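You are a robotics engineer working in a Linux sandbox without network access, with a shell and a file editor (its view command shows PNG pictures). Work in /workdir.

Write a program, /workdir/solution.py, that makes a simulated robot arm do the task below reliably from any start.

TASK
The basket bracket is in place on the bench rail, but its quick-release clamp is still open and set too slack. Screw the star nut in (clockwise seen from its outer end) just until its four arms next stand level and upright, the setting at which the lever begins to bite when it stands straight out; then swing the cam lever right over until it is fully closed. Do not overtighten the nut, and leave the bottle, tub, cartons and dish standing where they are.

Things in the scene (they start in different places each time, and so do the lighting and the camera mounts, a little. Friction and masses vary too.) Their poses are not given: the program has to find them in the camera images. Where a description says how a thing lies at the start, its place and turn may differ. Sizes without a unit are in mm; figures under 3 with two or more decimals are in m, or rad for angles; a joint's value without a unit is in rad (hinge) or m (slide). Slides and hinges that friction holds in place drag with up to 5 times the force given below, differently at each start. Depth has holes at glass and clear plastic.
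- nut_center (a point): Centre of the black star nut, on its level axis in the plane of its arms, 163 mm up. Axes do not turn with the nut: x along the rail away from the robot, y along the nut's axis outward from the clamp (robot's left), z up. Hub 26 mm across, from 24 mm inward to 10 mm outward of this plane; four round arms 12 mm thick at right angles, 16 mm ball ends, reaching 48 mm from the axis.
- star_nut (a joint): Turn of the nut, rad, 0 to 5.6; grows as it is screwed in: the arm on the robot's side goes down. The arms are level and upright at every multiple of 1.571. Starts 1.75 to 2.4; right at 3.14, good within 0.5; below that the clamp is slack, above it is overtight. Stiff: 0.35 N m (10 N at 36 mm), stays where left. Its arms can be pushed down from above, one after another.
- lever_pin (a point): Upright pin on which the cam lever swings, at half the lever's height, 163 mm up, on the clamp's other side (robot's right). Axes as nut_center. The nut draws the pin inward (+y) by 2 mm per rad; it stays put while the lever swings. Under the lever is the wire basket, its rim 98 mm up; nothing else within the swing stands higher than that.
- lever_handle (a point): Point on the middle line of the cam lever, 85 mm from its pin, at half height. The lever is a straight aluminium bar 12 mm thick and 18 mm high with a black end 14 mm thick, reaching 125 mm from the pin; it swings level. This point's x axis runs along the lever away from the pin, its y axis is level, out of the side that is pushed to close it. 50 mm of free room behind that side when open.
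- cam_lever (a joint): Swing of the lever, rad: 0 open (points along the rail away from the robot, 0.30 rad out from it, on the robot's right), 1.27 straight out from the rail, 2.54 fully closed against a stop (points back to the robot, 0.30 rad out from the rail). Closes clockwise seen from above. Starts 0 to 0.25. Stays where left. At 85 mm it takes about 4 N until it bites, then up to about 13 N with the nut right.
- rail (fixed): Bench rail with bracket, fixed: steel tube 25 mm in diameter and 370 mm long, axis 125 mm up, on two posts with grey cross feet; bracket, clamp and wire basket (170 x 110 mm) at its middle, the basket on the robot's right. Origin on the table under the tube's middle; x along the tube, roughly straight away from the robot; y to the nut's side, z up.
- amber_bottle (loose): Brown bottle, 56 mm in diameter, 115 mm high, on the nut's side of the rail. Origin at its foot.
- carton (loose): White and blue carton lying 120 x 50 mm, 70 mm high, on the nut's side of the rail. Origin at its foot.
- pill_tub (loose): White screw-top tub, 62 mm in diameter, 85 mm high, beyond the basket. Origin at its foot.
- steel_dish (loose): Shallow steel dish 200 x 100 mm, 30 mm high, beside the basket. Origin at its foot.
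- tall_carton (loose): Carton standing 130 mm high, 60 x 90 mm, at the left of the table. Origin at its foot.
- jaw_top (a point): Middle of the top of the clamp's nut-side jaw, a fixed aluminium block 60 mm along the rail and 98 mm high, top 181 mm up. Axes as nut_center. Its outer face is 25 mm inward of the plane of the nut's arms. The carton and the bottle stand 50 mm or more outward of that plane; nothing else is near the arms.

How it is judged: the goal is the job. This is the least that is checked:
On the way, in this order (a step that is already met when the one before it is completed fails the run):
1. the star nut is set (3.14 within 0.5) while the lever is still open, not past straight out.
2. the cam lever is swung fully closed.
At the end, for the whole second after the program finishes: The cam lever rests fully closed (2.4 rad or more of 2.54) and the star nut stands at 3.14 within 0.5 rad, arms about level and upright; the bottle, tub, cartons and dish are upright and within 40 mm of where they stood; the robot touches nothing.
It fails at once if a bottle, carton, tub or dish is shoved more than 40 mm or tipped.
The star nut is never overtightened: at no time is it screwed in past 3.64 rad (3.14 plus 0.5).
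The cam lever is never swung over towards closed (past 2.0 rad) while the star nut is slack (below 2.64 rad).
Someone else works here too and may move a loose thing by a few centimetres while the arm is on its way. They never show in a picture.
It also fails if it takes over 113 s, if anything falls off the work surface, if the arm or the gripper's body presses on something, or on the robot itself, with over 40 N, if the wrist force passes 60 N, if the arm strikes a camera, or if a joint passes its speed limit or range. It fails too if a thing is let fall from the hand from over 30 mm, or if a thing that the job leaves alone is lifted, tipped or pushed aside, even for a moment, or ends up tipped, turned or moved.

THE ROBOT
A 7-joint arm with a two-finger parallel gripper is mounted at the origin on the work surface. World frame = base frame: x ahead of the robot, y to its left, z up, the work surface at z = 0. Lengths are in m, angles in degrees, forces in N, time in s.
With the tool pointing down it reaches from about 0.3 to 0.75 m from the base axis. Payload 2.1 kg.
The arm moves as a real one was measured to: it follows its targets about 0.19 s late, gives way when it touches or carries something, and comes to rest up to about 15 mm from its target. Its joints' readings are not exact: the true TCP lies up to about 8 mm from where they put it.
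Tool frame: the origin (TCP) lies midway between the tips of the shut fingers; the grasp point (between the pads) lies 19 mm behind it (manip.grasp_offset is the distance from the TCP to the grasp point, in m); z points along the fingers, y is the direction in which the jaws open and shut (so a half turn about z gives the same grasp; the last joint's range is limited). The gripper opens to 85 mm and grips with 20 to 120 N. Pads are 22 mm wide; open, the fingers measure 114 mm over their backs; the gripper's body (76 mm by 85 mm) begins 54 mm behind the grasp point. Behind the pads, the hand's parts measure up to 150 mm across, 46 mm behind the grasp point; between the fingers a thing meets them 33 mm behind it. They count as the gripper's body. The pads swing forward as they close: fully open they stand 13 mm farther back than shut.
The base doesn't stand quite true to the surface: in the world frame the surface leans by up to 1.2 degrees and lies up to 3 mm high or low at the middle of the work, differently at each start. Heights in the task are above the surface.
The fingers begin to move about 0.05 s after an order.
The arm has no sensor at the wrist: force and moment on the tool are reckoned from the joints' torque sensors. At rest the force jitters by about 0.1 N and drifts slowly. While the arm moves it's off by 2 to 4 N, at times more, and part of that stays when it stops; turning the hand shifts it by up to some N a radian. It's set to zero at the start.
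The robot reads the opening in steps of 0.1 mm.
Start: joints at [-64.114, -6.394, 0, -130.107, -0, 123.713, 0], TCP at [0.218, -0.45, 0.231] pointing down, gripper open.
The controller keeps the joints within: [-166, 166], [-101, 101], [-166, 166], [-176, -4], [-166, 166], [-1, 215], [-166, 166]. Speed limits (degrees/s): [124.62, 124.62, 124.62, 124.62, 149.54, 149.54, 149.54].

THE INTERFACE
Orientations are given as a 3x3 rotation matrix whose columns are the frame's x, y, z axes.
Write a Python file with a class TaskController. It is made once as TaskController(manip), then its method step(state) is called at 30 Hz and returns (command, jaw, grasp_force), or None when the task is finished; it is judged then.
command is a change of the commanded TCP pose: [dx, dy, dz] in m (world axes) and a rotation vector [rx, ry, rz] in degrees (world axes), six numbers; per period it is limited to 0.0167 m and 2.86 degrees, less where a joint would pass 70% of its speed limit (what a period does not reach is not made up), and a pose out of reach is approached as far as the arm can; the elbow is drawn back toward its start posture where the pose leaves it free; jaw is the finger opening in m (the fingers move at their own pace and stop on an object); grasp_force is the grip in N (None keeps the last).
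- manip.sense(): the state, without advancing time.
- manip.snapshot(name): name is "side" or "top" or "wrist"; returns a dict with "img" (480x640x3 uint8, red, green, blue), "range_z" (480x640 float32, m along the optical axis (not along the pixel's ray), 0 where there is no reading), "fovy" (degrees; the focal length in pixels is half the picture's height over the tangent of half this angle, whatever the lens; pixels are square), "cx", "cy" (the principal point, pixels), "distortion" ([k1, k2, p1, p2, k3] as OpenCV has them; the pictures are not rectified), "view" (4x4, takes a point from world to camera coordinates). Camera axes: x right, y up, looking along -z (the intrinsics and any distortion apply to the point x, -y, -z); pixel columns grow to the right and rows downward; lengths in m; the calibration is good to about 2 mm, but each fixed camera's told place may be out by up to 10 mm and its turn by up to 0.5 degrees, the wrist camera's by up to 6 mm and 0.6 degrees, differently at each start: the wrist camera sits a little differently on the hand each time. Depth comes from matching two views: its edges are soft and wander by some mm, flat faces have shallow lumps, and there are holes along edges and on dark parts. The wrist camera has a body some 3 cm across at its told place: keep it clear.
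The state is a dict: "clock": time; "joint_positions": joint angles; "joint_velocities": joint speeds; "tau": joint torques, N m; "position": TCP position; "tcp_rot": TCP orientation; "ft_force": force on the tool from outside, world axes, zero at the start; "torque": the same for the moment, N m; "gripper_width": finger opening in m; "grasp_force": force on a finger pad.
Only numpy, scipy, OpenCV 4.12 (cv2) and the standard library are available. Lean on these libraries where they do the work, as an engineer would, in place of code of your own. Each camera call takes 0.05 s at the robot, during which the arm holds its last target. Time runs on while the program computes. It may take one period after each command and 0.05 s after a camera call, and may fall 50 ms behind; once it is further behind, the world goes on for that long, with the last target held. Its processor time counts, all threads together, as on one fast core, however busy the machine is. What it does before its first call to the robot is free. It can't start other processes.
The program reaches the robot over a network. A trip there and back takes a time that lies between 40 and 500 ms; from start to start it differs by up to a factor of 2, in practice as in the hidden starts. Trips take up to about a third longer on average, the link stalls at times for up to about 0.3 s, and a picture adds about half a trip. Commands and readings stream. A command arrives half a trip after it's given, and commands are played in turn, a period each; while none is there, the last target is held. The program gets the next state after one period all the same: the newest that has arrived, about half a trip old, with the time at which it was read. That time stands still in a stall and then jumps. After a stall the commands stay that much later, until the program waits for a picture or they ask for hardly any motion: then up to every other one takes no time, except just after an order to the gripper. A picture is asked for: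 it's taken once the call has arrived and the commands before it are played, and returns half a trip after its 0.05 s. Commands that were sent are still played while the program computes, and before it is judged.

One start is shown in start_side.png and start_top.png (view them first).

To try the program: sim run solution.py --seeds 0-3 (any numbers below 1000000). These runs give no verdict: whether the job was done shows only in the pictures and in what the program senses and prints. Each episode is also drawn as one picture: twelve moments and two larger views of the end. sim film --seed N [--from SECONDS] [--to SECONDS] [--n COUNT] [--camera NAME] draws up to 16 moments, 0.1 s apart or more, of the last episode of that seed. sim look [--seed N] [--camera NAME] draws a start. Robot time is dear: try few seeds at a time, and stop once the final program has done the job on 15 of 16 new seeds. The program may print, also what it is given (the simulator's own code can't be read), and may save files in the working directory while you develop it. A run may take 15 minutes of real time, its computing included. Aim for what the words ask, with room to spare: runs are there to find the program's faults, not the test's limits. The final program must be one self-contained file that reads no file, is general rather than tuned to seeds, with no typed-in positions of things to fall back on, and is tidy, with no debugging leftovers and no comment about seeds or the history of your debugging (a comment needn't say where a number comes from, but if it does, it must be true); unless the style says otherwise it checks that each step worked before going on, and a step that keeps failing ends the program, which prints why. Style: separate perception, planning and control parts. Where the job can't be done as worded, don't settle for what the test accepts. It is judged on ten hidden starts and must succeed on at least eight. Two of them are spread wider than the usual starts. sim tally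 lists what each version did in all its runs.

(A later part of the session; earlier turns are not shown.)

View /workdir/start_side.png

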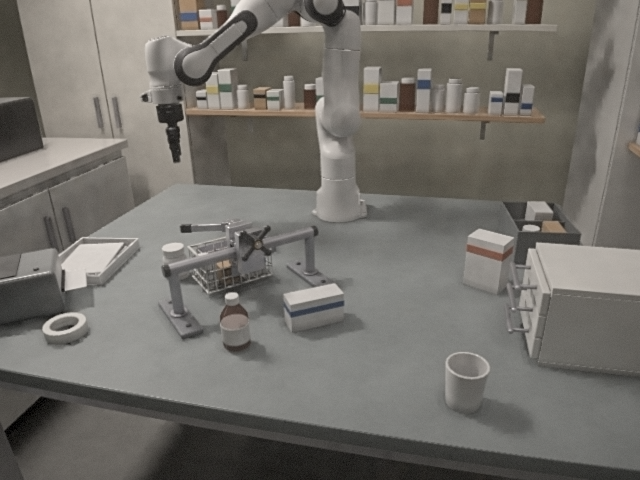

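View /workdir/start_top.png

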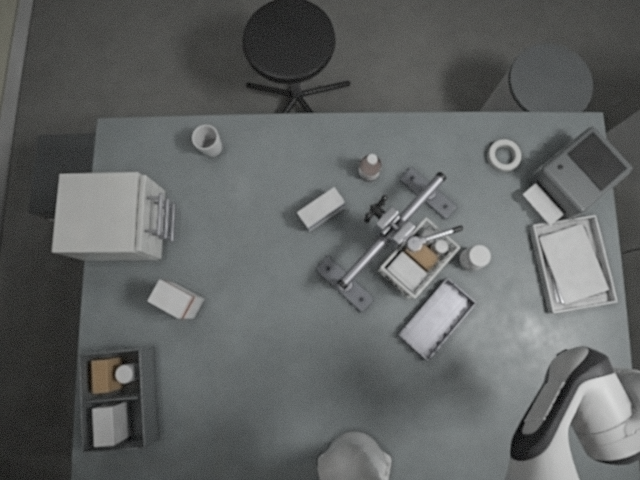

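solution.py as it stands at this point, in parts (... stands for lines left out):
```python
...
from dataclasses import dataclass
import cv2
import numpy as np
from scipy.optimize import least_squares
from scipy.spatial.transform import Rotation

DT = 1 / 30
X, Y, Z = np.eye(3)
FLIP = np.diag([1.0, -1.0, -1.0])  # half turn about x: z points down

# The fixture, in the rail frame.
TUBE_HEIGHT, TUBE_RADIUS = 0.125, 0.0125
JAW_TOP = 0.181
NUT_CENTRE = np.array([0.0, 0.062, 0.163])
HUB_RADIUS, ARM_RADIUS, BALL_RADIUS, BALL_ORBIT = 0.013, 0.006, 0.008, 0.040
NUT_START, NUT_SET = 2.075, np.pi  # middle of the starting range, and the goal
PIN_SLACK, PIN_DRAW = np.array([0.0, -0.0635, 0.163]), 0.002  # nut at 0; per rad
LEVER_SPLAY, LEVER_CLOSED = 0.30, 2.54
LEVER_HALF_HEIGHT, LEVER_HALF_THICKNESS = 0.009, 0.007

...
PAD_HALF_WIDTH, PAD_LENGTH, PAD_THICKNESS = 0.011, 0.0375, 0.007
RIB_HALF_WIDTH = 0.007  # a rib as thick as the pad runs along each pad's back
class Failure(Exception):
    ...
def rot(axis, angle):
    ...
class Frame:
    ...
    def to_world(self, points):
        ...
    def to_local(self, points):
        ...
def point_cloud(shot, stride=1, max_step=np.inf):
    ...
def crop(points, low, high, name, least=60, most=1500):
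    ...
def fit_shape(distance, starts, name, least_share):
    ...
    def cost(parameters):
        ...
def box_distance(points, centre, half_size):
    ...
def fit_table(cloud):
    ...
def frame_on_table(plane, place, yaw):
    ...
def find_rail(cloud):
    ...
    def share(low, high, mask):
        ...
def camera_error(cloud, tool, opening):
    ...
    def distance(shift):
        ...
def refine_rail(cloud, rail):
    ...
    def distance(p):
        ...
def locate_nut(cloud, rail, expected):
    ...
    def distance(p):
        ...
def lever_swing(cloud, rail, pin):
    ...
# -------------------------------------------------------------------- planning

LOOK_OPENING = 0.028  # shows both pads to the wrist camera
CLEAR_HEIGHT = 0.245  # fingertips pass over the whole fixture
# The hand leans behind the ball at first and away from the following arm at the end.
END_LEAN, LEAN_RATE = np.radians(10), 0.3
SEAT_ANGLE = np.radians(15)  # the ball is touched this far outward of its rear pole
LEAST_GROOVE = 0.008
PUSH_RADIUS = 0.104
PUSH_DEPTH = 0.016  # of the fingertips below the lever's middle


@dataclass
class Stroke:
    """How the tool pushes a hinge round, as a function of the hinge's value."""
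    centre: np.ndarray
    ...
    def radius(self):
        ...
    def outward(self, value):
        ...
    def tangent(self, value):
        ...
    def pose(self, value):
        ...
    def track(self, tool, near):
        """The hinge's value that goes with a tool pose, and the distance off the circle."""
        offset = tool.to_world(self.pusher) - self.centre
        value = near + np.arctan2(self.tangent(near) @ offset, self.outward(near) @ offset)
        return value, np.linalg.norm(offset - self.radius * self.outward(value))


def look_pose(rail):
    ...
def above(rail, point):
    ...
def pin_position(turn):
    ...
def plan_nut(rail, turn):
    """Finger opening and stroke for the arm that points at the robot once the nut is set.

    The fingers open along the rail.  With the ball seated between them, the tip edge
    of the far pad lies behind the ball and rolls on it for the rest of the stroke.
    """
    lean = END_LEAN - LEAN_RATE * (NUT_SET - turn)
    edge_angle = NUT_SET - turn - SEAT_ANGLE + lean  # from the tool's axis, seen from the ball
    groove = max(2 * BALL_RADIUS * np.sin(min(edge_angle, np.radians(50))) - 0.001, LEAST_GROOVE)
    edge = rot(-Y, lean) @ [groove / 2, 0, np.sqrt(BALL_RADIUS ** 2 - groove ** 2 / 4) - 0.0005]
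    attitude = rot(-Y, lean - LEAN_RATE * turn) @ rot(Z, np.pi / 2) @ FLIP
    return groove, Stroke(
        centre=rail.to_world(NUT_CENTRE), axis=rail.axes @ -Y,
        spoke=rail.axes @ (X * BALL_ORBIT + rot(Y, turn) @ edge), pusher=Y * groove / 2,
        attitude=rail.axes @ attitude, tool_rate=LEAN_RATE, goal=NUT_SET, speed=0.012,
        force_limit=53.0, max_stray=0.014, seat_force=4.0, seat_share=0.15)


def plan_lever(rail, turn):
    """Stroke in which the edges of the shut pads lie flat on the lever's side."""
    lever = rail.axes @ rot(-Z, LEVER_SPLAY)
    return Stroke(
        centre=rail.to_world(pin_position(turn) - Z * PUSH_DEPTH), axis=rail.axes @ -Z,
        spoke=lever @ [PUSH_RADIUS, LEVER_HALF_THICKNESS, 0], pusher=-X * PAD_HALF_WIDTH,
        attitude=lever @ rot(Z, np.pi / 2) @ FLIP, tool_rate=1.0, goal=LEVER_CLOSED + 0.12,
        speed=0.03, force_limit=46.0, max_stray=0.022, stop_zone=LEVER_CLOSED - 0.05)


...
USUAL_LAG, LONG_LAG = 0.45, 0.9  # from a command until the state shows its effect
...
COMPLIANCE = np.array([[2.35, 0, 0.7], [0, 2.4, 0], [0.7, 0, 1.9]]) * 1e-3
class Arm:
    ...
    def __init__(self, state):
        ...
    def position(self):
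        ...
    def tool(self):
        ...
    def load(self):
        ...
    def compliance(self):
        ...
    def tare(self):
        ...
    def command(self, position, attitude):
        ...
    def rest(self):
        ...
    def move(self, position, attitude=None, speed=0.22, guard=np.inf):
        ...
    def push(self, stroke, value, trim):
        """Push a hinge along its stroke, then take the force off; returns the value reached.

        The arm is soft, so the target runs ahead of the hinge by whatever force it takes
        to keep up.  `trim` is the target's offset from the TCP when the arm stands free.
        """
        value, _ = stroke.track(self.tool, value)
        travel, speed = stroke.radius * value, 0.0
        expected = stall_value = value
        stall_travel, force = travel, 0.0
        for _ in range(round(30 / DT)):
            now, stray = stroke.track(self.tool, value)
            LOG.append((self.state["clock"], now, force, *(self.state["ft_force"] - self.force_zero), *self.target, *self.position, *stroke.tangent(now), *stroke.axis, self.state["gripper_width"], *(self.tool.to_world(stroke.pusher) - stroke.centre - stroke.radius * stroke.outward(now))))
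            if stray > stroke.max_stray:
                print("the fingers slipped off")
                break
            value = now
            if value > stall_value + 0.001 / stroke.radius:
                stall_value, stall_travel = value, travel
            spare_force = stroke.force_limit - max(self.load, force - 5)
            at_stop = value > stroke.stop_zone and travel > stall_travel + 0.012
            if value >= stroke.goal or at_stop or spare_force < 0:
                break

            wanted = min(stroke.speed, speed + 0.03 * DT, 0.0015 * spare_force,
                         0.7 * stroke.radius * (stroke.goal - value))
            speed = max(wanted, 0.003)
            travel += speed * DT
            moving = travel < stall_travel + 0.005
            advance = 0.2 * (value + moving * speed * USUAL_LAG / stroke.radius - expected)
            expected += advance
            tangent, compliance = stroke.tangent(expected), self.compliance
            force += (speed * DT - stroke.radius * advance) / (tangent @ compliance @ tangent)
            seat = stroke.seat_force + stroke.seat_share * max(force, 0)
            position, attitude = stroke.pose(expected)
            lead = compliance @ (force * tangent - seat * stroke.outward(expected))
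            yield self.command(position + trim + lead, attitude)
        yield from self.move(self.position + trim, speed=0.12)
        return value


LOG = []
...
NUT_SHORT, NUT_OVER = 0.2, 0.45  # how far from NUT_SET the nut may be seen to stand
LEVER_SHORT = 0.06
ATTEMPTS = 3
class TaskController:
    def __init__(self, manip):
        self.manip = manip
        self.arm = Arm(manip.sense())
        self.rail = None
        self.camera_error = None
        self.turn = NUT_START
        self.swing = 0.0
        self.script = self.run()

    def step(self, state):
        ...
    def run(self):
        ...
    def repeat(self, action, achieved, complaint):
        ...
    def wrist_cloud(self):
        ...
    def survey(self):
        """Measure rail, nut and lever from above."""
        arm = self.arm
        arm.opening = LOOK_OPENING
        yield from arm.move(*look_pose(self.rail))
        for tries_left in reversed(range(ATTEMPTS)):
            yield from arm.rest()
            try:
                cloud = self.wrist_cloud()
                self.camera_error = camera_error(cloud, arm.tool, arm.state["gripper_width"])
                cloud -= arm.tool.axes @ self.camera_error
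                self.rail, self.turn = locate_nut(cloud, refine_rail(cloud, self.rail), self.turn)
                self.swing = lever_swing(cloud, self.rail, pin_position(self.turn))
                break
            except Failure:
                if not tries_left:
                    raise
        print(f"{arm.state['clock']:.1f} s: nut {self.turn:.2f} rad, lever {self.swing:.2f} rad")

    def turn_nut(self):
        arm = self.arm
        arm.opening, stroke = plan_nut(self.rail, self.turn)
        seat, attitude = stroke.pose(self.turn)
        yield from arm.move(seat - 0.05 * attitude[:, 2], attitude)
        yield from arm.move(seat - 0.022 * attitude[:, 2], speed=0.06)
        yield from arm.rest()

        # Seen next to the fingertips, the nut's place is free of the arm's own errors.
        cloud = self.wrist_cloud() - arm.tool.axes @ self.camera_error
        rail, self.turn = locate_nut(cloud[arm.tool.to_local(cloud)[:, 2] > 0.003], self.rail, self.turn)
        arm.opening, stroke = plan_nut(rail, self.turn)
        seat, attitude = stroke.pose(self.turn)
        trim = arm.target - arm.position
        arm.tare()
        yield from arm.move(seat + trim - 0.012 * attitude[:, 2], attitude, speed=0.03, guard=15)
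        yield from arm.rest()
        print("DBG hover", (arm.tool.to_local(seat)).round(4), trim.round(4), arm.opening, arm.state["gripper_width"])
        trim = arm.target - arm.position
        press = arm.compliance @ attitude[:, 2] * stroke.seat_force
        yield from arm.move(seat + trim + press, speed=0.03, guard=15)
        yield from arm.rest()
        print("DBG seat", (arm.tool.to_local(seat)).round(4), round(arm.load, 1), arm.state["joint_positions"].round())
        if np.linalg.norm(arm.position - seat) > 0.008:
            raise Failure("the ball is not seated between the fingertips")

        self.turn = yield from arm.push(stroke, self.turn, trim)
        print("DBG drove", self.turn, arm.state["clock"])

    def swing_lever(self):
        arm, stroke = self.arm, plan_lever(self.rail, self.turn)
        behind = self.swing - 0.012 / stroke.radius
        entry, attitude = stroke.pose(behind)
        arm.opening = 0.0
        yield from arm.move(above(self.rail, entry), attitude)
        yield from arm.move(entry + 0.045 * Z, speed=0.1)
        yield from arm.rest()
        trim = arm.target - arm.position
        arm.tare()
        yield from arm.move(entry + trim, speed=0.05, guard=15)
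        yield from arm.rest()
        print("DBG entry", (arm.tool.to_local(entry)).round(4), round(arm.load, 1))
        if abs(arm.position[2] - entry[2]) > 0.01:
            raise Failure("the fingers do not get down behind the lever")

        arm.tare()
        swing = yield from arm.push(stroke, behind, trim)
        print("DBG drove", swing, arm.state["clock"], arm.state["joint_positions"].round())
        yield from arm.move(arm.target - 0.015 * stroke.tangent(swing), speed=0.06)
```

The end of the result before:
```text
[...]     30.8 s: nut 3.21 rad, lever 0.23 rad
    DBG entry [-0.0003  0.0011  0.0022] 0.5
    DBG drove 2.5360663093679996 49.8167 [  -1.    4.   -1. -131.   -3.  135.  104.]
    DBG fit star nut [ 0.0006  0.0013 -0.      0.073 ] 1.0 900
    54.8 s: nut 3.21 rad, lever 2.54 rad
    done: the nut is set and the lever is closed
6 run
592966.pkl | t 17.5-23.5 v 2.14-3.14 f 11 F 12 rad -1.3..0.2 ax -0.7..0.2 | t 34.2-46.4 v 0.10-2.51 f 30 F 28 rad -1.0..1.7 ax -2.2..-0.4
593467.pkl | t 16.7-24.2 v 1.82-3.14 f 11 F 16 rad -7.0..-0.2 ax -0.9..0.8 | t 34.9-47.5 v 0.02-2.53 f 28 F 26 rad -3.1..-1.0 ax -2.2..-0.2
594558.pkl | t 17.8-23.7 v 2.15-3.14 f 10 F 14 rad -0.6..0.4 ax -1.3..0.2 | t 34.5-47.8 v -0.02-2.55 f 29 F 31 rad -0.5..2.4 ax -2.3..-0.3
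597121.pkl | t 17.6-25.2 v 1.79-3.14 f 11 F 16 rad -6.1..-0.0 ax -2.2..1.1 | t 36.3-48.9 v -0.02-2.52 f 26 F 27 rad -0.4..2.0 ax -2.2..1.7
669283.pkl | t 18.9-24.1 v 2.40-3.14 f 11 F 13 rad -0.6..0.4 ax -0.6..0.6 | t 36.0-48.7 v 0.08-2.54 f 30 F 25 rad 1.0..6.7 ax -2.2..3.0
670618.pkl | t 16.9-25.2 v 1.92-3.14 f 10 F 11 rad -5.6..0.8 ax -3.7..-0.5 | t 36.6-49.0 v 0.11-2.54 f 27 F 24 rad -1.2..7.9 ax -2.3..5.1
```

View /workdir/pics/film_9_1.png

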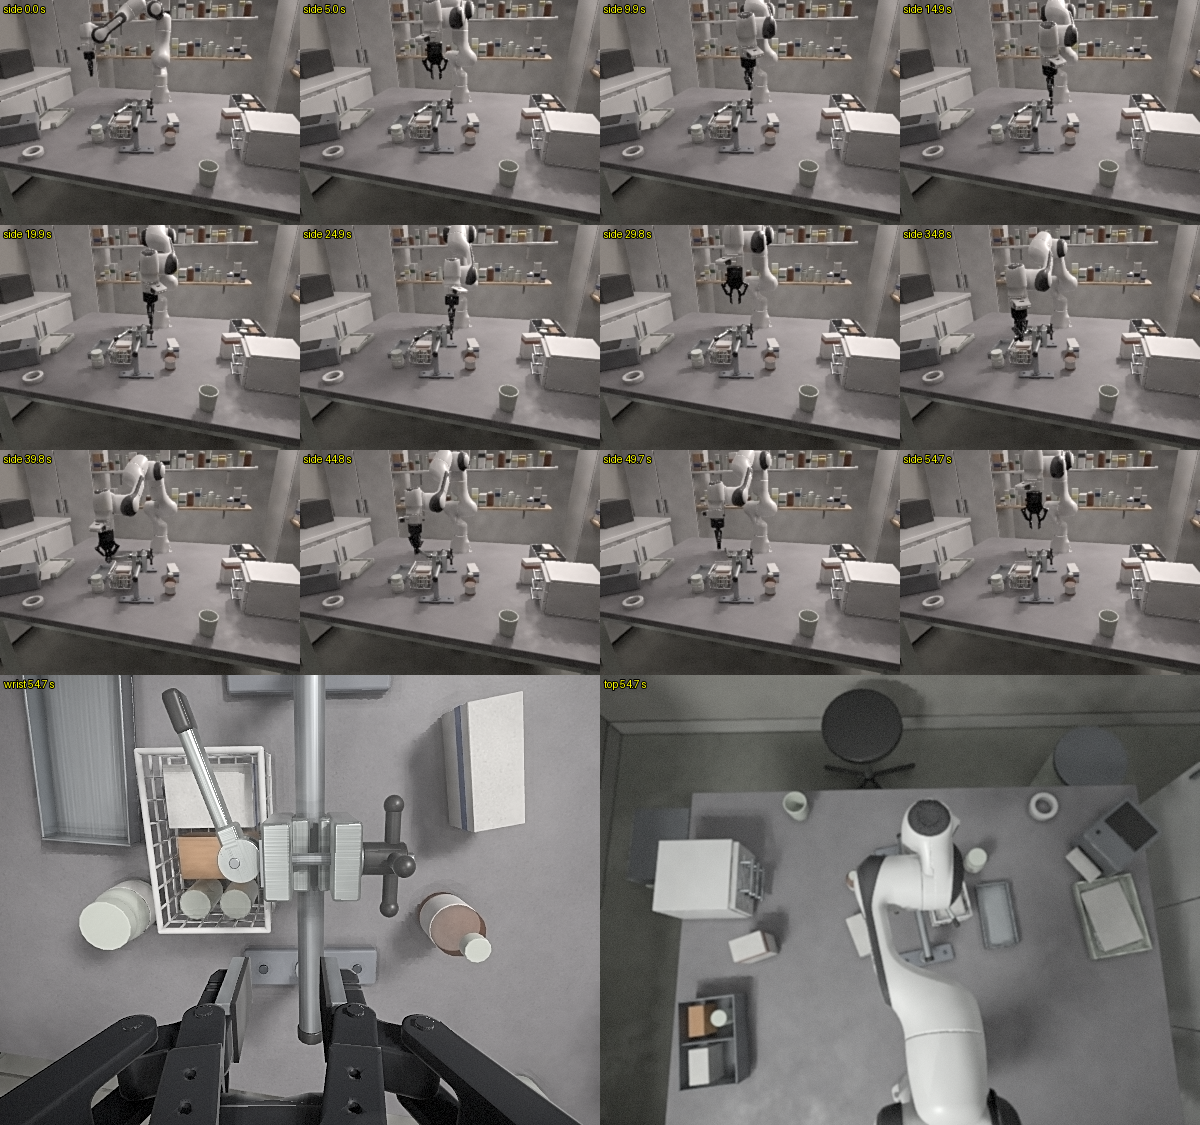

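```bash
cd /workdir; python3 - <<'E'
import re
s=open('solution.py').read()
s=''.join(l for l in s.splitlines(True) if 'DBG' not in l and 'LOG' not in l)
s=s.replace("JAW_TOP = 0.181\n","")
s=s.replace("LEAST_GROOVE = 0.008\n","LEAST_GROOVE = 0.008\nNUT_COAST = 0.06  # the nut turns on by this much before the push has ended\n")
s=s.replace("goal=NUT_SET, speed=0.012,\n        force_limit=53.0, max_stray","goal=NUT_SET - NUT_COAST,\n        speed=0.012, force_limit=50.0, max_stray")
s=s.replace("force_limit=46.0","force_limit=40.0").replace("stop_zone=LEVER_CLOSED - 0.05","stop_zone=LEVER_CLOSED - 0.10")
s=s.replace("* 1e-3\n","* 1e-3\nARM_DRAG = 4.0  # the part of a push that the arm's own friction takes up\n").replace("force - 5)","force - ARM_DRAG)")
s=s.replace("        return value\n\n\n# ----","        return value\n\n\n# ----")
s=s.replace("            wanted = min(stroke.speed","            # Slow down near the goal and near the force limit, as the state comes late.\n            wanted = min(stroke.speed")
s=s.replace("            moving = travel <","\n            # Travel that the hinge has not followed builds up as force along the tangent.\n            moving = travel <")
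s=s.replace("self.camera_error","self.camera_shift")
s=s.replace('''    def turn_nut(self):
''','''    def turn_nut(self):
        """Seat the upper ball between the fingertips and push it round until its arm is level."""
''').replace('''    def swing_lever(self):
''','''    def swing_lever(self):
        """Go down behind the lever and push it round to its stop."""
''')
open('solution.py','w').write(s)
t=s.replace("        self.turn = yield from arm.push(","        if self.turn < 2.5: stroke.goal = 2.7\n        self.turn = yield from arm.push(").replace("        swing = yield from arm.push(","        if self.swing < 1: stroke.goal = 2.1\n        swing = yield from arm.push(")
open('exp.py','w').write(t)
E
sed -n '195,500p' solution.py; sim run exp.py --seeds 8-9
```

```text
        x, y, z = (points - p[:3]).T
        radius = np.hypot(x, z)
        off_arm = (np.arctan2(z, x) - p[3] + np.pi / 4) % (np.pi / 2) - np.pi / 4
        along, across = radius * np.cos(off_arm), np.hypot(radius * np.sin(off_arm), y)
        arm = np.hypot(np.maximum(along - BALL_ORBIT, 0), across) - ARM_RADIUS
        ball = np.hypot(along - BALL_ORBIT, across) - BALL_RADIUS
        hub = np.maximum(radius - HUB_RADIUS, y - 0.010)
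        return np.minimum(np.minimum(arm, ball), hub)

    starts = [(x, 0, 0, turn) for x in np.arange(-0.024, 0.025, 0.004)
              for turn in np.arange(16) * np.pi / 32]
    *shift, turn = fit_shape(distance, starts, "star nut", 0.6)
    turn = expected + (turn - expected + np.pi / 4) % (np.pi / 2) - np.pi / 4
    return Frame(rail.to_world(shift), rail.axes), turn


def lever_swing(cloud, rail, pin):
    """Swing of the lever, from the bearing of its top face about the pin."""
    local = rail.to_local(cloud) - pin
    reach = np.hypot(local[:, 0], local[:, 1])
    points = crop(local[(reach > 0.05) & (reach < 0.12)], (-0.12, -0.12, LEVER_HALF_HEIGHT - 0.008),
                  (0.12, 0.0, LEVER_HALF_HEIGHT + 0.008), "lever")
    bearings = np.arctan2(-points[:, 1], points[:, 0])
    bearing = np.median(bearings)
    if np.mean(np.abs(bearings - bearing) < 0.15) < 0.8:
        raise Failure("the lever cannot be told from its surroundings")
    return bearing - LEVER_SPLAY


# -------------------------------------------------------------------- planning

LOOK_OPENING = 0.028  # shows both pads to the wrist camera
CLEAR_HEIGHT = 0.245  # fingertips pass over the whole fixture
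# The hand leans behind the ball at first and away from the following arm at the end.
END_LEAN, LEAN_RATE = np.radians(10), 0.3
SEAT_ANGLE = np.radians(15)  # the ball is touched this far outward of its rear pole
LEAST_GROOVE = 0.008
NUT_COAST = 0.06  # the nut turns on by this much before the push has ended
PUSH_RADIUS = 0.104
PUSH_DEPTH = 0.016  # of the fingertips below the lever's middle


@dataclass
class Stroke:
    """How the tool pushes a hinge round, as a function of the hinge's value."""
    centre: np.ndarray
    axis: np.ndarray
    spoke: np.ndarray  # from the centre to the pushing point, at value 0
    pusher: np.ndarray  # the pushing point in the tool frame
    attitude: np.ndarray  # of the tool at value 0
    tool_rate: float  # turn of the tool per turn of the hinge
    goal: float
    speed: float
    force_limit: float
    max_stray: float  # further off its circle, the pushing point has slipped off
    seat_force: float = 0.0  # towards the axis
    seat_share: float = 0.0  # more of it, as a share of the push
    stop_zone: float = np.inf  # a stall beyond this value is the hinge's stop

    @property
    def radius(self):
        return np.linalg.norm(self.spoke)

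    def outward(self, value):
        return rot(self.axis, value) @ self.spoke / self.radius

    def tangent(self, value):
        return np.cross(self.axis, self.outward(value))

    def pose(self, value):
        attitude = rot(self.axis, value * self.tool_rate) @ self.attitude
        return self.centre + self.radius * self.outward(value) - attitude @ self.pusher, attitude

    def track(self, tool, near):
        """The hinge's value that goes with a tool pose, and the distance off the circle."""
        offset = tool.to_world(self.pusher) - self.centre
        value = near + np.arctan2(self.tangent(near) @ offset, self.outward(near) @ offset)
        return value, np.linalg.norm(offset - self.radius * self.outward(value))


def look_pose(rail):
    """Tool pose from which the wrist camera sees tube, nut and lever."""
    return rail.to_world([0.02, -0.01, 0.32]), rail.axes @ FLIP


def above(rail, point):
    return rail.to_world([*rail.to_local(point)[:2], CLEAR_HEIGHT])


def pin_position(turn):
    return PIN_SLACK + Y * PIN_DRAW * turn


def plan_nut(rail, turn):
    """Finger opening and stroke for the arm that points at the robot once the nut is set.

    The fingers open along the rail.  With the ball seated between them, the tip edge
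    of the far pad lies behind the ball and rolls on it for the rest of the stroke.
    """
    lean = END_LEAN - LEAN_RATE * (NUT_SET - turn)
    edge_angle = NUT_SET - turn - SEAT_ANGLE + lean  # from the tool's axis, seen from the ball
    groove = max(2 * BALL_RADIUS * np.sin(min(edge_angle, np.radians(50))) - 0.001, LEAST_GROOVE)
    edge = rot(-Y, lean) @ [groove / 2, 0, np.sqrt(BALL_RADIUS ** 2 - groove ** 2 / 4) - 0.0005]
    attitude = rot(-Y, lean - LEAN_RATE * turn) @ rot(Z, np.pi / 2) @ FLIP
    return groove, Stroke(
        centre=rail.to_world(NUT_CENTRE), axis=rail.axes @ -Y,
        spoke=rail.axes @ (X * BALL_ORBIT + rot(Y, turn) @ edge), pusher=Y * groove / 2,
        attitude=rail.axes @ attitude, tool_rate=LEAN_RATE, goal=NUT_SET - NUT_COAST,
        speed=0.012, force_limit=50.0, max_stray=0.014, seat_force=4.0, seat_share=0.15)


def plan_lever(rail, turn):
    """Stroke in which the edges of the shut pads lie flat on the lever's side."""
    lever = rail.axes @ rot(-Z, LEVER_SPLAY)
    return Stroke(
        centre=rail.to_world(pin_position(turn) - Z * PUSH_DEPTH), axis=rail.axes @ -Z,
        spoke=lever @ [PUSH_RADIUS, LEVER_HALF_THICKNESS, 0], pusher=-X * PAD_HALF_WIDTH,
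        attitude=lever @ rot(Z, np.pi / 2) @ FLIP, tool_rate=1.0, goal=LEVER_CLOSED + 0.12,
        speed=0.03, force_limit=40.0, max_stray=0.022, stop_zone=LEVER_CLOSED - 0.10)


# --------------------------------------------------------------------- control

USUAL_LAG, LONG_LAG = 0.45, 0.9  # from a command until the state shows its effect
# How the arm gives way at the TCP, m/N; axes: away from the base, to the left, up.
COMPLIANCE = np.array([[2.35, 0, 0.7], [0, 2.4, 0], [0.7, 0, 1.9]]) * 1e-3
ARM_DRAG = 4.0  # the part of a push that the arm's own friction takes up


class Arm:
    """Motions as generators that yield one command per period."""

    def __init__(self, state):
        self.state = state
        self.target = np.array(state["position"])
        self.attitude = np.array(state["tcp_rot"])
        self.opening = state["gripper_width"]
        self.force_zero = np.zeros(3)

    @property
    def position(self):
        return np.asarray(self.state["position"])

    @property
    def tool(self):
        return Frame(self.position, np.asarray(self.state["tcp_rot"]))

    @property
    def load(self):
        return np.linalg.norm(self.state["ft_force"] - self.force_zero)

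    @property
    def compliance(self):
        heading = rot(Z, np.arctan2(self.position[1], self.position[0]))
        return heading @ COMPLIANCE @ heading.T

    def tare(self):
        self.force_zero = np.array(self.state["ft_force"])

    def command(self, position, attitude):
        """One period's step towards a pose, small enough for the arm to take it whole."""
        step = position - self.target
        step *= 0.012 / max(np.linalg.norm(step), 0.012)
        turn = Rotation.from_matrix(attitude @ self.attitude.T).as_rotvec()
        turn *= 0.04 / max(np.linalg.norm(turn), 0.04)
        self.target, self.attitude = self.target + step, rot(turn, 1) @ self.attitude
        return np.r_[step, np.degrees(turn)], self.opening, 40.0

    def rest(self):
        """Wait until the commands are played and the arm stands still."""
        for tick in range(round(2 * LONG_LAG / DT)):
            if tick * DT >= LONG_LAG and np.abs(self.state["joint_velocities"]).max() < 0.5:
                return
            yield self.command(self.target, self.attitude)

    def move(self, position, attitude=None, speed=0.22, guard=np.inf):
        """Straight smooth move of the target; fails if the load passes `guard`."""
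        start, start_attitude = self.target, self.attitude
        attitude = start_attitude if attitude is None else attitude
        turn = Rotation.from_matrix(attitude @ start_attitude.T).as_rotvec()
        seconds = 1.5 * max(np.linalg.norm(position - start) / speed, np.linalg.norm(turn), 0.15)
        for u in np.linspace(0, 1, round(seconds / DT) + 1)[1:]:
            if self.load > guard:
                raise Failure("the fingers met something on their way")
            u = u * u * (3 - 2 * u)
            yield self.command(start + u * (position - start), rot(turn, u) @ start_attitude)

    def push(self, stroke, value, trim):
        """Push a hinge along its stroke, then take the force off; returns the value reached.

        The arm is soft, so the target runs ahead of the hinge by whatever force it takes
        to keep up.  `trim` is the target's offset from the TCP when the arm stands free.
        """
        value, _ = stroke.track(self.tool, value)
        travel, speed = stroke.radius * value, 0.0
        expected = stall_value = value
        stall_travel, force = travel, 0.0
        for _ in range(round(30 / DT)):
            now, stray = stroke.track(self.tool, value)
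            if stray > stroke.max_stray:
                print("the fingers slipped off")
                break
            value = now
            if value > stall_value + 0.001 / stroke.radius:
                stall_value, stall_travel = value, travel
            spare_force = stroke.force_limit - max(self.load, force - ARM_DRAG)
            at_stop = value > stroke.stop_zone and travel > stall_travel + 0.012
            if value >= stroke.goal or at_stop or spare_force < 0:
                break

            # Slow down near the goal and near the force limit, as the state comes late.
            wanted = min(stroke.speed, speed + 0.03 * DT, 0.0015 * spare_force,
                         0.7 * stroke.radius * (stroke.goal - value))
            speed = max(wanted, 0.003)
            travel += speed * DT

            # Travel that the hinge has not followed builds up as force along the tangent.
            moving = travel < stall_travel + 0.005
            advance = 0.2 * (value + moving * speed * USUAL_LAG / stroke.radius - expected)
            expected += advance
            tangent, compliance = stroke.tangent(expected), self.compliance
            force += (speed * DT - stroke.radius * advance) / (tangent @ compliance @ tangent)
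            seat = stroke.seat_force + stroke.seat_share * max(force, 0)
            position, attitude = stroke.pose(expected)
            lead = compliance @ (force * tangent - seat * stroke.outward(expected))
            yield self.command(position + trim + lead, attitude)
        yield from self.move(self.position + trim, speed=0.12)
        return value


# ------------------------------------------------------------------------ task

NUT_SHORT, NUT_OVER = 0.2, 0.45  # how far from NUT_SET the nut may be seen to stand
LEVER_SHORT = 0.06
ATTEMPTS = 3


class TaskController:
    def __init__(self, manip):
        self.manip = manip
        self.arm = Arm(manip.sense())
        self.rail = None
        self.camera_shift = None
        self.turn = NUT_START
        self.swing = 0.0
        self.script = self.run()

    def step(self, state):
        self.arm.state = state
        return next(self.script, None)

    def run(self):
        try:
            self.rail = find_rail(point_cloud(self.manip.snapshot("top")))
            yield from self.survey()
            yield from self.repeat(self.turn_nut, lambda: self.turn > NUT_SET - NUT_SHORT,
                                   "the nut does not reach its setting")
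            if self.turn > NUT_SET + NUT_OVER:
                raise Failure("the nut is overtight")
            yield from self.repeat(self.swing_lever, lambda: self.swing > LEVER_CLOSED - LEVER_SHORT,
                                   "the lever does not close")
            print("done: the nut is set and the lever is closed")
        except Failure as failure:
            print("stopped:", failure)

    def repeat(self, action, achieved, complaint):
        """Do an action until the camera confirms its result."""
        for _ in range(ATTEMPTS):
            if achieved():
                return
            try:
                yield from action()
            except Failure as failure:
                print("attempt broken off:", failure)
            yield from self.arm.move(above(self.rail, self.arm.target), speed=0.15)
            yield from self.survey()
        if not achieved():
            raise Failure(complaint)

    def wrist_cloud(self):
        shot = self.manip.snapshot("wrist")
        self.arm.state = self.manip.sense()
        return point_cloud(shot, max_step=0.005)

    def survey(self):
        """Measure rail, nut and lever from above."""
        arm = self.arm
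        arm.opening = LOOK_OPENING
        yield from arm.move(*look_pose(self.rail))
        for tries_left in reversed(range(ATTEMPTS)):
            yield from arm.rest()
            try:
                cloud = self.wrist_cloud()
                self.camera_shift = camera_error(cloud, arm.tool, arm.state["gripper_width"])
                cloud -= arm.tool.axes @ self.camera_shift
                self.rail, self.turn = locate_nut(cloud, refine_rail(cloud, self.rail), self.turn)
                self.swing = lever_swing(cloud, self.rail, pin_position(self.turn))
                break
            except Failure:
                if not tries_left:
                    raise
        print(f"{arm.state['clock']:.1f} s: nut {self.turn:.2f} rad, lever {self.swing:.2f} rad")

    def turn_nut(self):
        """Seat the upper ball between the fingertips and push it round until its arm is level."""
        arm = self.arm
seed 8: ran (83.43 s, 2.14 s of it while the program computed)
  peaks (forces smoothed over 0.04 s; joint_speed as a share of its limit): {'wrist_N': 29.68, 'joint_speed': 0.4}
  printed:
    8.9 s: nut 2.31 rad, lever 0.09 rad
    27.1 s: nut 2.78 rad, lever 0.10 rad
    44.4 s: nut 3.15 rad, lever 0.10 rad
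    66.0 s: nut 3.15 rad, lever 2.17 rad
    81.8 s: nut 3.15 rad, lever 2.55 rad
    done: the nut is set and the lever is closed
seed 9: ran (81.64 s, 2.7 s of it while the program computed)
  peaks (forces smoothed over 0.04 s; joint_speed as a share of its limit): {'wrist_N': 27.25, 'joint_speed': 0.41}
  printed:
    7.3 s: nut 2.22 rad, lever 0.23 rad
    25.5 s: nut 2.75 rad, lever 0.24 rad
    43.1 s: nut 3.13 rad, lever 0.24 rad
    64.2 s: nut 3.12 rad, lever 2.16 rad
    80.0 s: nut 3.12 rad, lever 2.55 rad
    done: the nut is set and the lever is closed
seed 8 drawn, picture: /workdir/pics/film_17_8.png
seed 9 drawn, picture: /workdir/pics/film_17_9.png
2 run
```

```bash
cd /workdir; sed -i 's/of the far pad lies behind the ball and rolls on it for the rest of the stroke./of the far pad lies behind the ball and pushes it for the rest of the stroke./' solution.py; sim run solution.py --seeds 100-107 | grep -v drawn
```

```text
seed 100: ran (53.67 s, 2.07 s of it while the program computed)
  peaks (forces smoothed over 0.04 s; joint_speed as a share of its limit): {'wrist_N': 23.3, 'joint_speed': 0.41}
  printed:
    8.2 s: nut 2.39 rad, lever 0.16 rad
    28.2 s: nut 3.20 rad, lever 0.15 rad
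    51.8 s: nut 3.20 rad, lever 2.56 rad
    done: the nut is set and the lever is closed
seed 101: ran (54.7 s, 2.07 s of it while the program computed)
  peaks (forces smoothed over 0.04 s; joint_speed as a share of its limit): {'wrist_N': 31.12, 'joint_speed': 0.43}
  printed:
    7.6 s: nut 1.94 rad, lever 0.23 rad
    28.3 s: nut 3.12 rad, lever 0.23 rad
    52.6 s: nut 3.13 rad, lever 2.56 rad
    done: the nut is set and the lever is closed
seed 102: ran (53.59 s, 2.12 s of it while the program computed)
  peaks (forces smoothed over 0.04 s; joint_speed as a share of its limit): {'wrist_N': 36.16, 'joint_speed': 0.41}
  printed:
    7.8 s: nut 2.20 rad, lever 0.12 rad
    26.2 s: nut 3.22 rad, lever 0.11 rad
    51.5 s: nut 3.21 rad, lever 2.56 rad
    done: the nut is set and the lever is closed
seed 103: ran (53.51 s, 1.69 s of it while the program computed)
  peaks (forces smoothed over 0.04 s; joint_speed as a share of its limit): {'wrist_N': 25.84, 'joint_speed': 0.39}
  printed:
    8.0 s: nut 2.31 rad, lever 0.02 rad
    26.7 s: nut 3.27 rad, lever 0.03 rad
    51.8 s: nut 3.27 rad, lever 2.55 rad
    done: the nut is set and the lever is closed
seed 104: ran (53.66 s, 1.62 s of it while the program computed)
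  peaks (forces smoothed over 0.04 s; joint_speed as a share of its limit): {'wrist_N': 29.76, 'joint_speed': 0.44}
  printed:
    6.9 s: nut 2.00 rad, lever 0.20 rad
    27.9 s: nut 3.13 rad, lever 0.20 rad
    52.1 s: nut 3.13 rad, lever 2.56 rad
    done: the nut is set and the lever is closed
seed 105: ran (57.67 s, 1.89 s of it while the program computed)
  peaks (forces smoothed over 0.04 s; joint_speed as a share of its limit): {'wrist_N': 35.36, 'joint_speed': 0.41}
  printed:
    8.1 s: nut 2.01 rad, lever 0.05 rad
    30.3 s: nut 3.17 rad, lever 0.05 rad
    56.0 s: nut 3.17 rad, lever 2.55 rad
    done: the nut is set and the lever is closed
seed 106: ran (56.28 s, 2.56 s of it while the program computed)
  peaks (forces smoothed over 0.04 s; joint_speed as a share of its limit): {'wrist_N': 27.92, 'joint_speed': 0.39}
  printed:
    8.8 s: nut 2.38 rad, lever 0.04 rad
    29.7 s: nut 3.17 rad, lever 0.04 rad
    54.6 s: nut 3.17 rad, lever 2.55 rad
    done: the nut is set and the lever is closed
seed 107: ran (53.85 s, 2.04 s of it while the program computed)
  peaks (forces smoothed over 0.04 s; joint_speed as a share of its limit): {'wrist_N': 29.75, 'joint_speed': 0.39}
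  printed:
    7.2 s: nut 2.07 rad, lever 0.02 rad
    26.7 s: nut 3.15 rad, lever 0.02 rad
    52.3 s: nut 3.15 rad, lever 2.56 rad
    done: the nut is set and the lever is closed
8 run
```

```bash
cd /workdir; sim run solution.py --seeds 108-115 | grep -v drawn; sim tally | tail -30; python3 -c "
import cv2,glob,numpy as np
I=[cv2.resize(cv2.imread(glob.glob(f'pics/film_*_{s}.png')[0])[675:,:600],(480,360)) for s in range(100,116)]
cv2.imwrite('m.png',np.vstack([np.hstack(I[i:i+4]) for i in range(0,16,4)]))"; grep -n -i -E "dbg|seed|pickle|open\(" solution.py
```

View /workdir/m.png

```text
seed 108: ran (55.37 s, 1.39 s of it while the program computed)
  peaks (forces smoothed over 0.04 s; joint_speed as a share of its limit): {'wrist_N': 28.98, 'joint_speed': 0.41}
  printed:
    7.2 s: nut 1.91 rad, lever 0.02 rad
    29.5 s: nut 3.13 rad, lever 0.02 rad
    53.8 s: nut 3.13 rad, lever 2.55 rad
    done: the nut is set and the lever is closed
seed 109: ran (54.5 s, 1.55 s of it while the program computed)
  peaks (forces smoothed over 0.04 s; joint_speed as a share of its limit): {'wrist_N': 37.39, 'joint_speed': 0.41}
  printed:
    7.5 s: nut 2.14 rad, lever 0.06 rad
    27.6 s: nut 3.19 rad, lever 0.05 rad
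    52.9 s: nut 3.19 rad, lever 2.54 rad
    done: the nut is set and the lever is closed
seed 110: ran (55.23 s, 1.56 s of it while the program computed)
  peaks (forces smoothed over 0.04 s; joint_speed as a share of its limit): {'wrist_N': 26.24, 'joint_speed': 0.42}
  printed:
    8.4 s: nut 1.91 rad, lever 0.22 rad
    30.4 s: nut 3.12 rad, lever 0.22 rad
    53.6 s: nut 3.12 rad, lever 2.56 rad
    done: the nut is set and the lever is closed
seed 111: ran (53.03 s, 1.47 s of it while the program computed)
  peaks (forces smoothed over 0.04 s; joint_speed as a share of its limit): {'wrist_N': 25.23, 'joint_speed': 0.41}
  printed:
    7.7 s: nut 2.25 rad, lever 0.04 rad
    27.4 s: nut 3.14 rad, lever 0.03 rad
    51.4 s: nut 3.14 rad, lever 2.54 rad
    done: the nut is set and the lever is closed
seed 112: ran (57.15 s, 1.06 s of it while the program computed)
  peaks (forces smoothed over 0.04 s; joint_speed as a share of its limit): {'wrist_N': 24.3, 'joint_speed': 0.41}
  printed:
    7.6 s: nut 1.80 rad, lever 0.12 rad
    31.1 s: nut 3.12 rad, lever 0.13 rad
    55.5 s: nut 3.12 rad, lever 2.55 rad
    done: the nut is set and the lever is closed
seed 113: ran (52.73 s, 1.53 s of it while the program computed)
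  peaks (forces smoothed over 0.04 s; joint_speed as a share of its limit): {'wrist_N': 31.99, 'joint_speed': 0.42}
  printed:
    7.2 s: nut 2.05 rad, lever 0.25 rad
    27.6 s: nut 3.20 rad, lever 0.25 rad
    51.0 s: nut 3.19 rad, lever 2.55 rad
    done: the nut is set and the lever is closed
seed 114: ran (53.37 s, 1.57 s of it while the program computed)
  peaks (forces smoothed over 0.04 s; joint_speed as a share of its limit): {'wrist_N': 25.52, 'joint_speed': 0.4}
  printed:
    7.2 s: nut 2.15 rad, lever 0.17 rad
    27.7 s: nut 3.17 rad, lever 0.16 rad
    51.7 s: nut 3.17 rad, lever 2.55 rad
    done: the nut is set and the lever is closed
seed 115: ran (56.49 s, 1.58 s of it while the program computed)
  peaks (forces smoothed over 0.04 s; joint_speed as a share of its limit): {'wrist_N': 25.56, 'joint_speed': 0.4}
  printed:
    8.3 s: nut 1.75 rad, lever 0.03 rad
    30.9 s: nut 3.11 rad, lever 0.04 rad
    54.9 s: nut 3.11 rad, lever 2.55 rad
    done: the nut is set and the lever is closed
8 run
version 1, cap.py: 1 runs, on seeds 0; peak wrist force 0 N, highest fall 0 mm, largest shift of a thing to be left alone 0 mm
version 2, cap2.py: 3 runs, on seeds 0-2; peak wrist force 2 N, highest fall 0 mm, largest shift of a thing to be left alone 0 mm
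version 3, solution.py: 2 runs, on seeds 0-1; peak wrist force 50 N, highest fall 0 mm, largest shift of a thing to be left alone 0 mm
version 4, exp.py: 1 runs, on seeds 1; peak wrist force 11 N, highest fall 0 mm, largest shift of a thing to be left alone 0 mm
version 5, solution.py: 2 runs, on seeds 0-1; peak wrist force 25 N, highest fall 0 mm, largest shift of a thing to be left alone 0 mm
version 6, solution.py: 6 runs, on seeds 2-7; peak wrist force 33 N, highest fall 0 mm, largest shift of a thing to be left alone 0 mm
version 7, exp.py: 2 runs, on seeds 8-9; peak wrist force 30 N, highest fall 0 mm, largest shift of a thing to be left alone 0 mm
version 8, solution.py as it stands: 16 runs, on seeds 100-115; peak wrist force 37 N, highest fall 0 mm, largest shift of a thing to be left alone 0 mm
```

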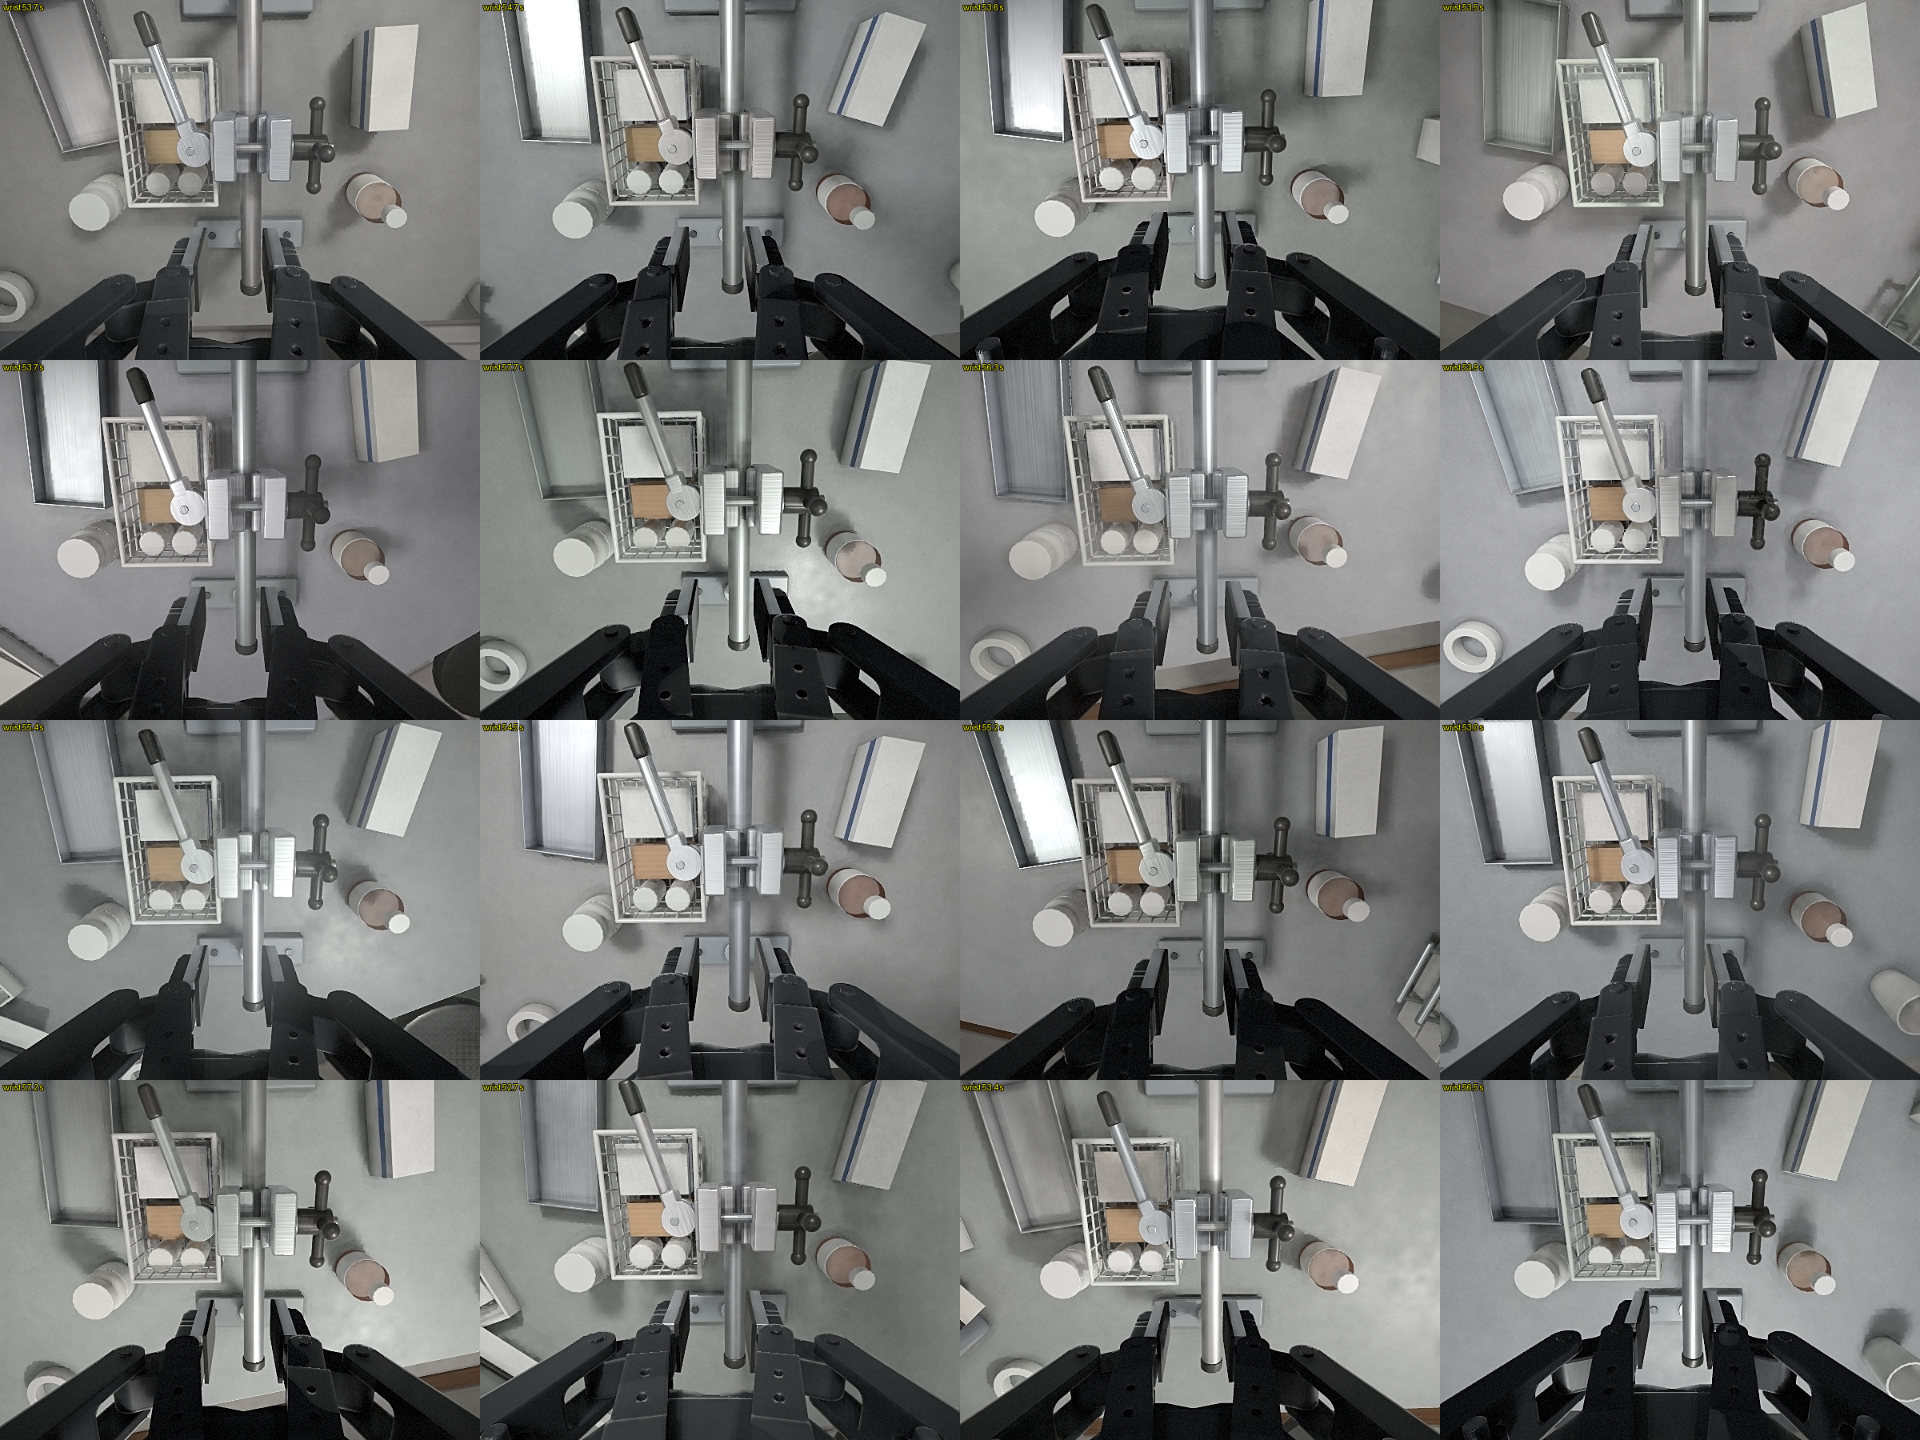

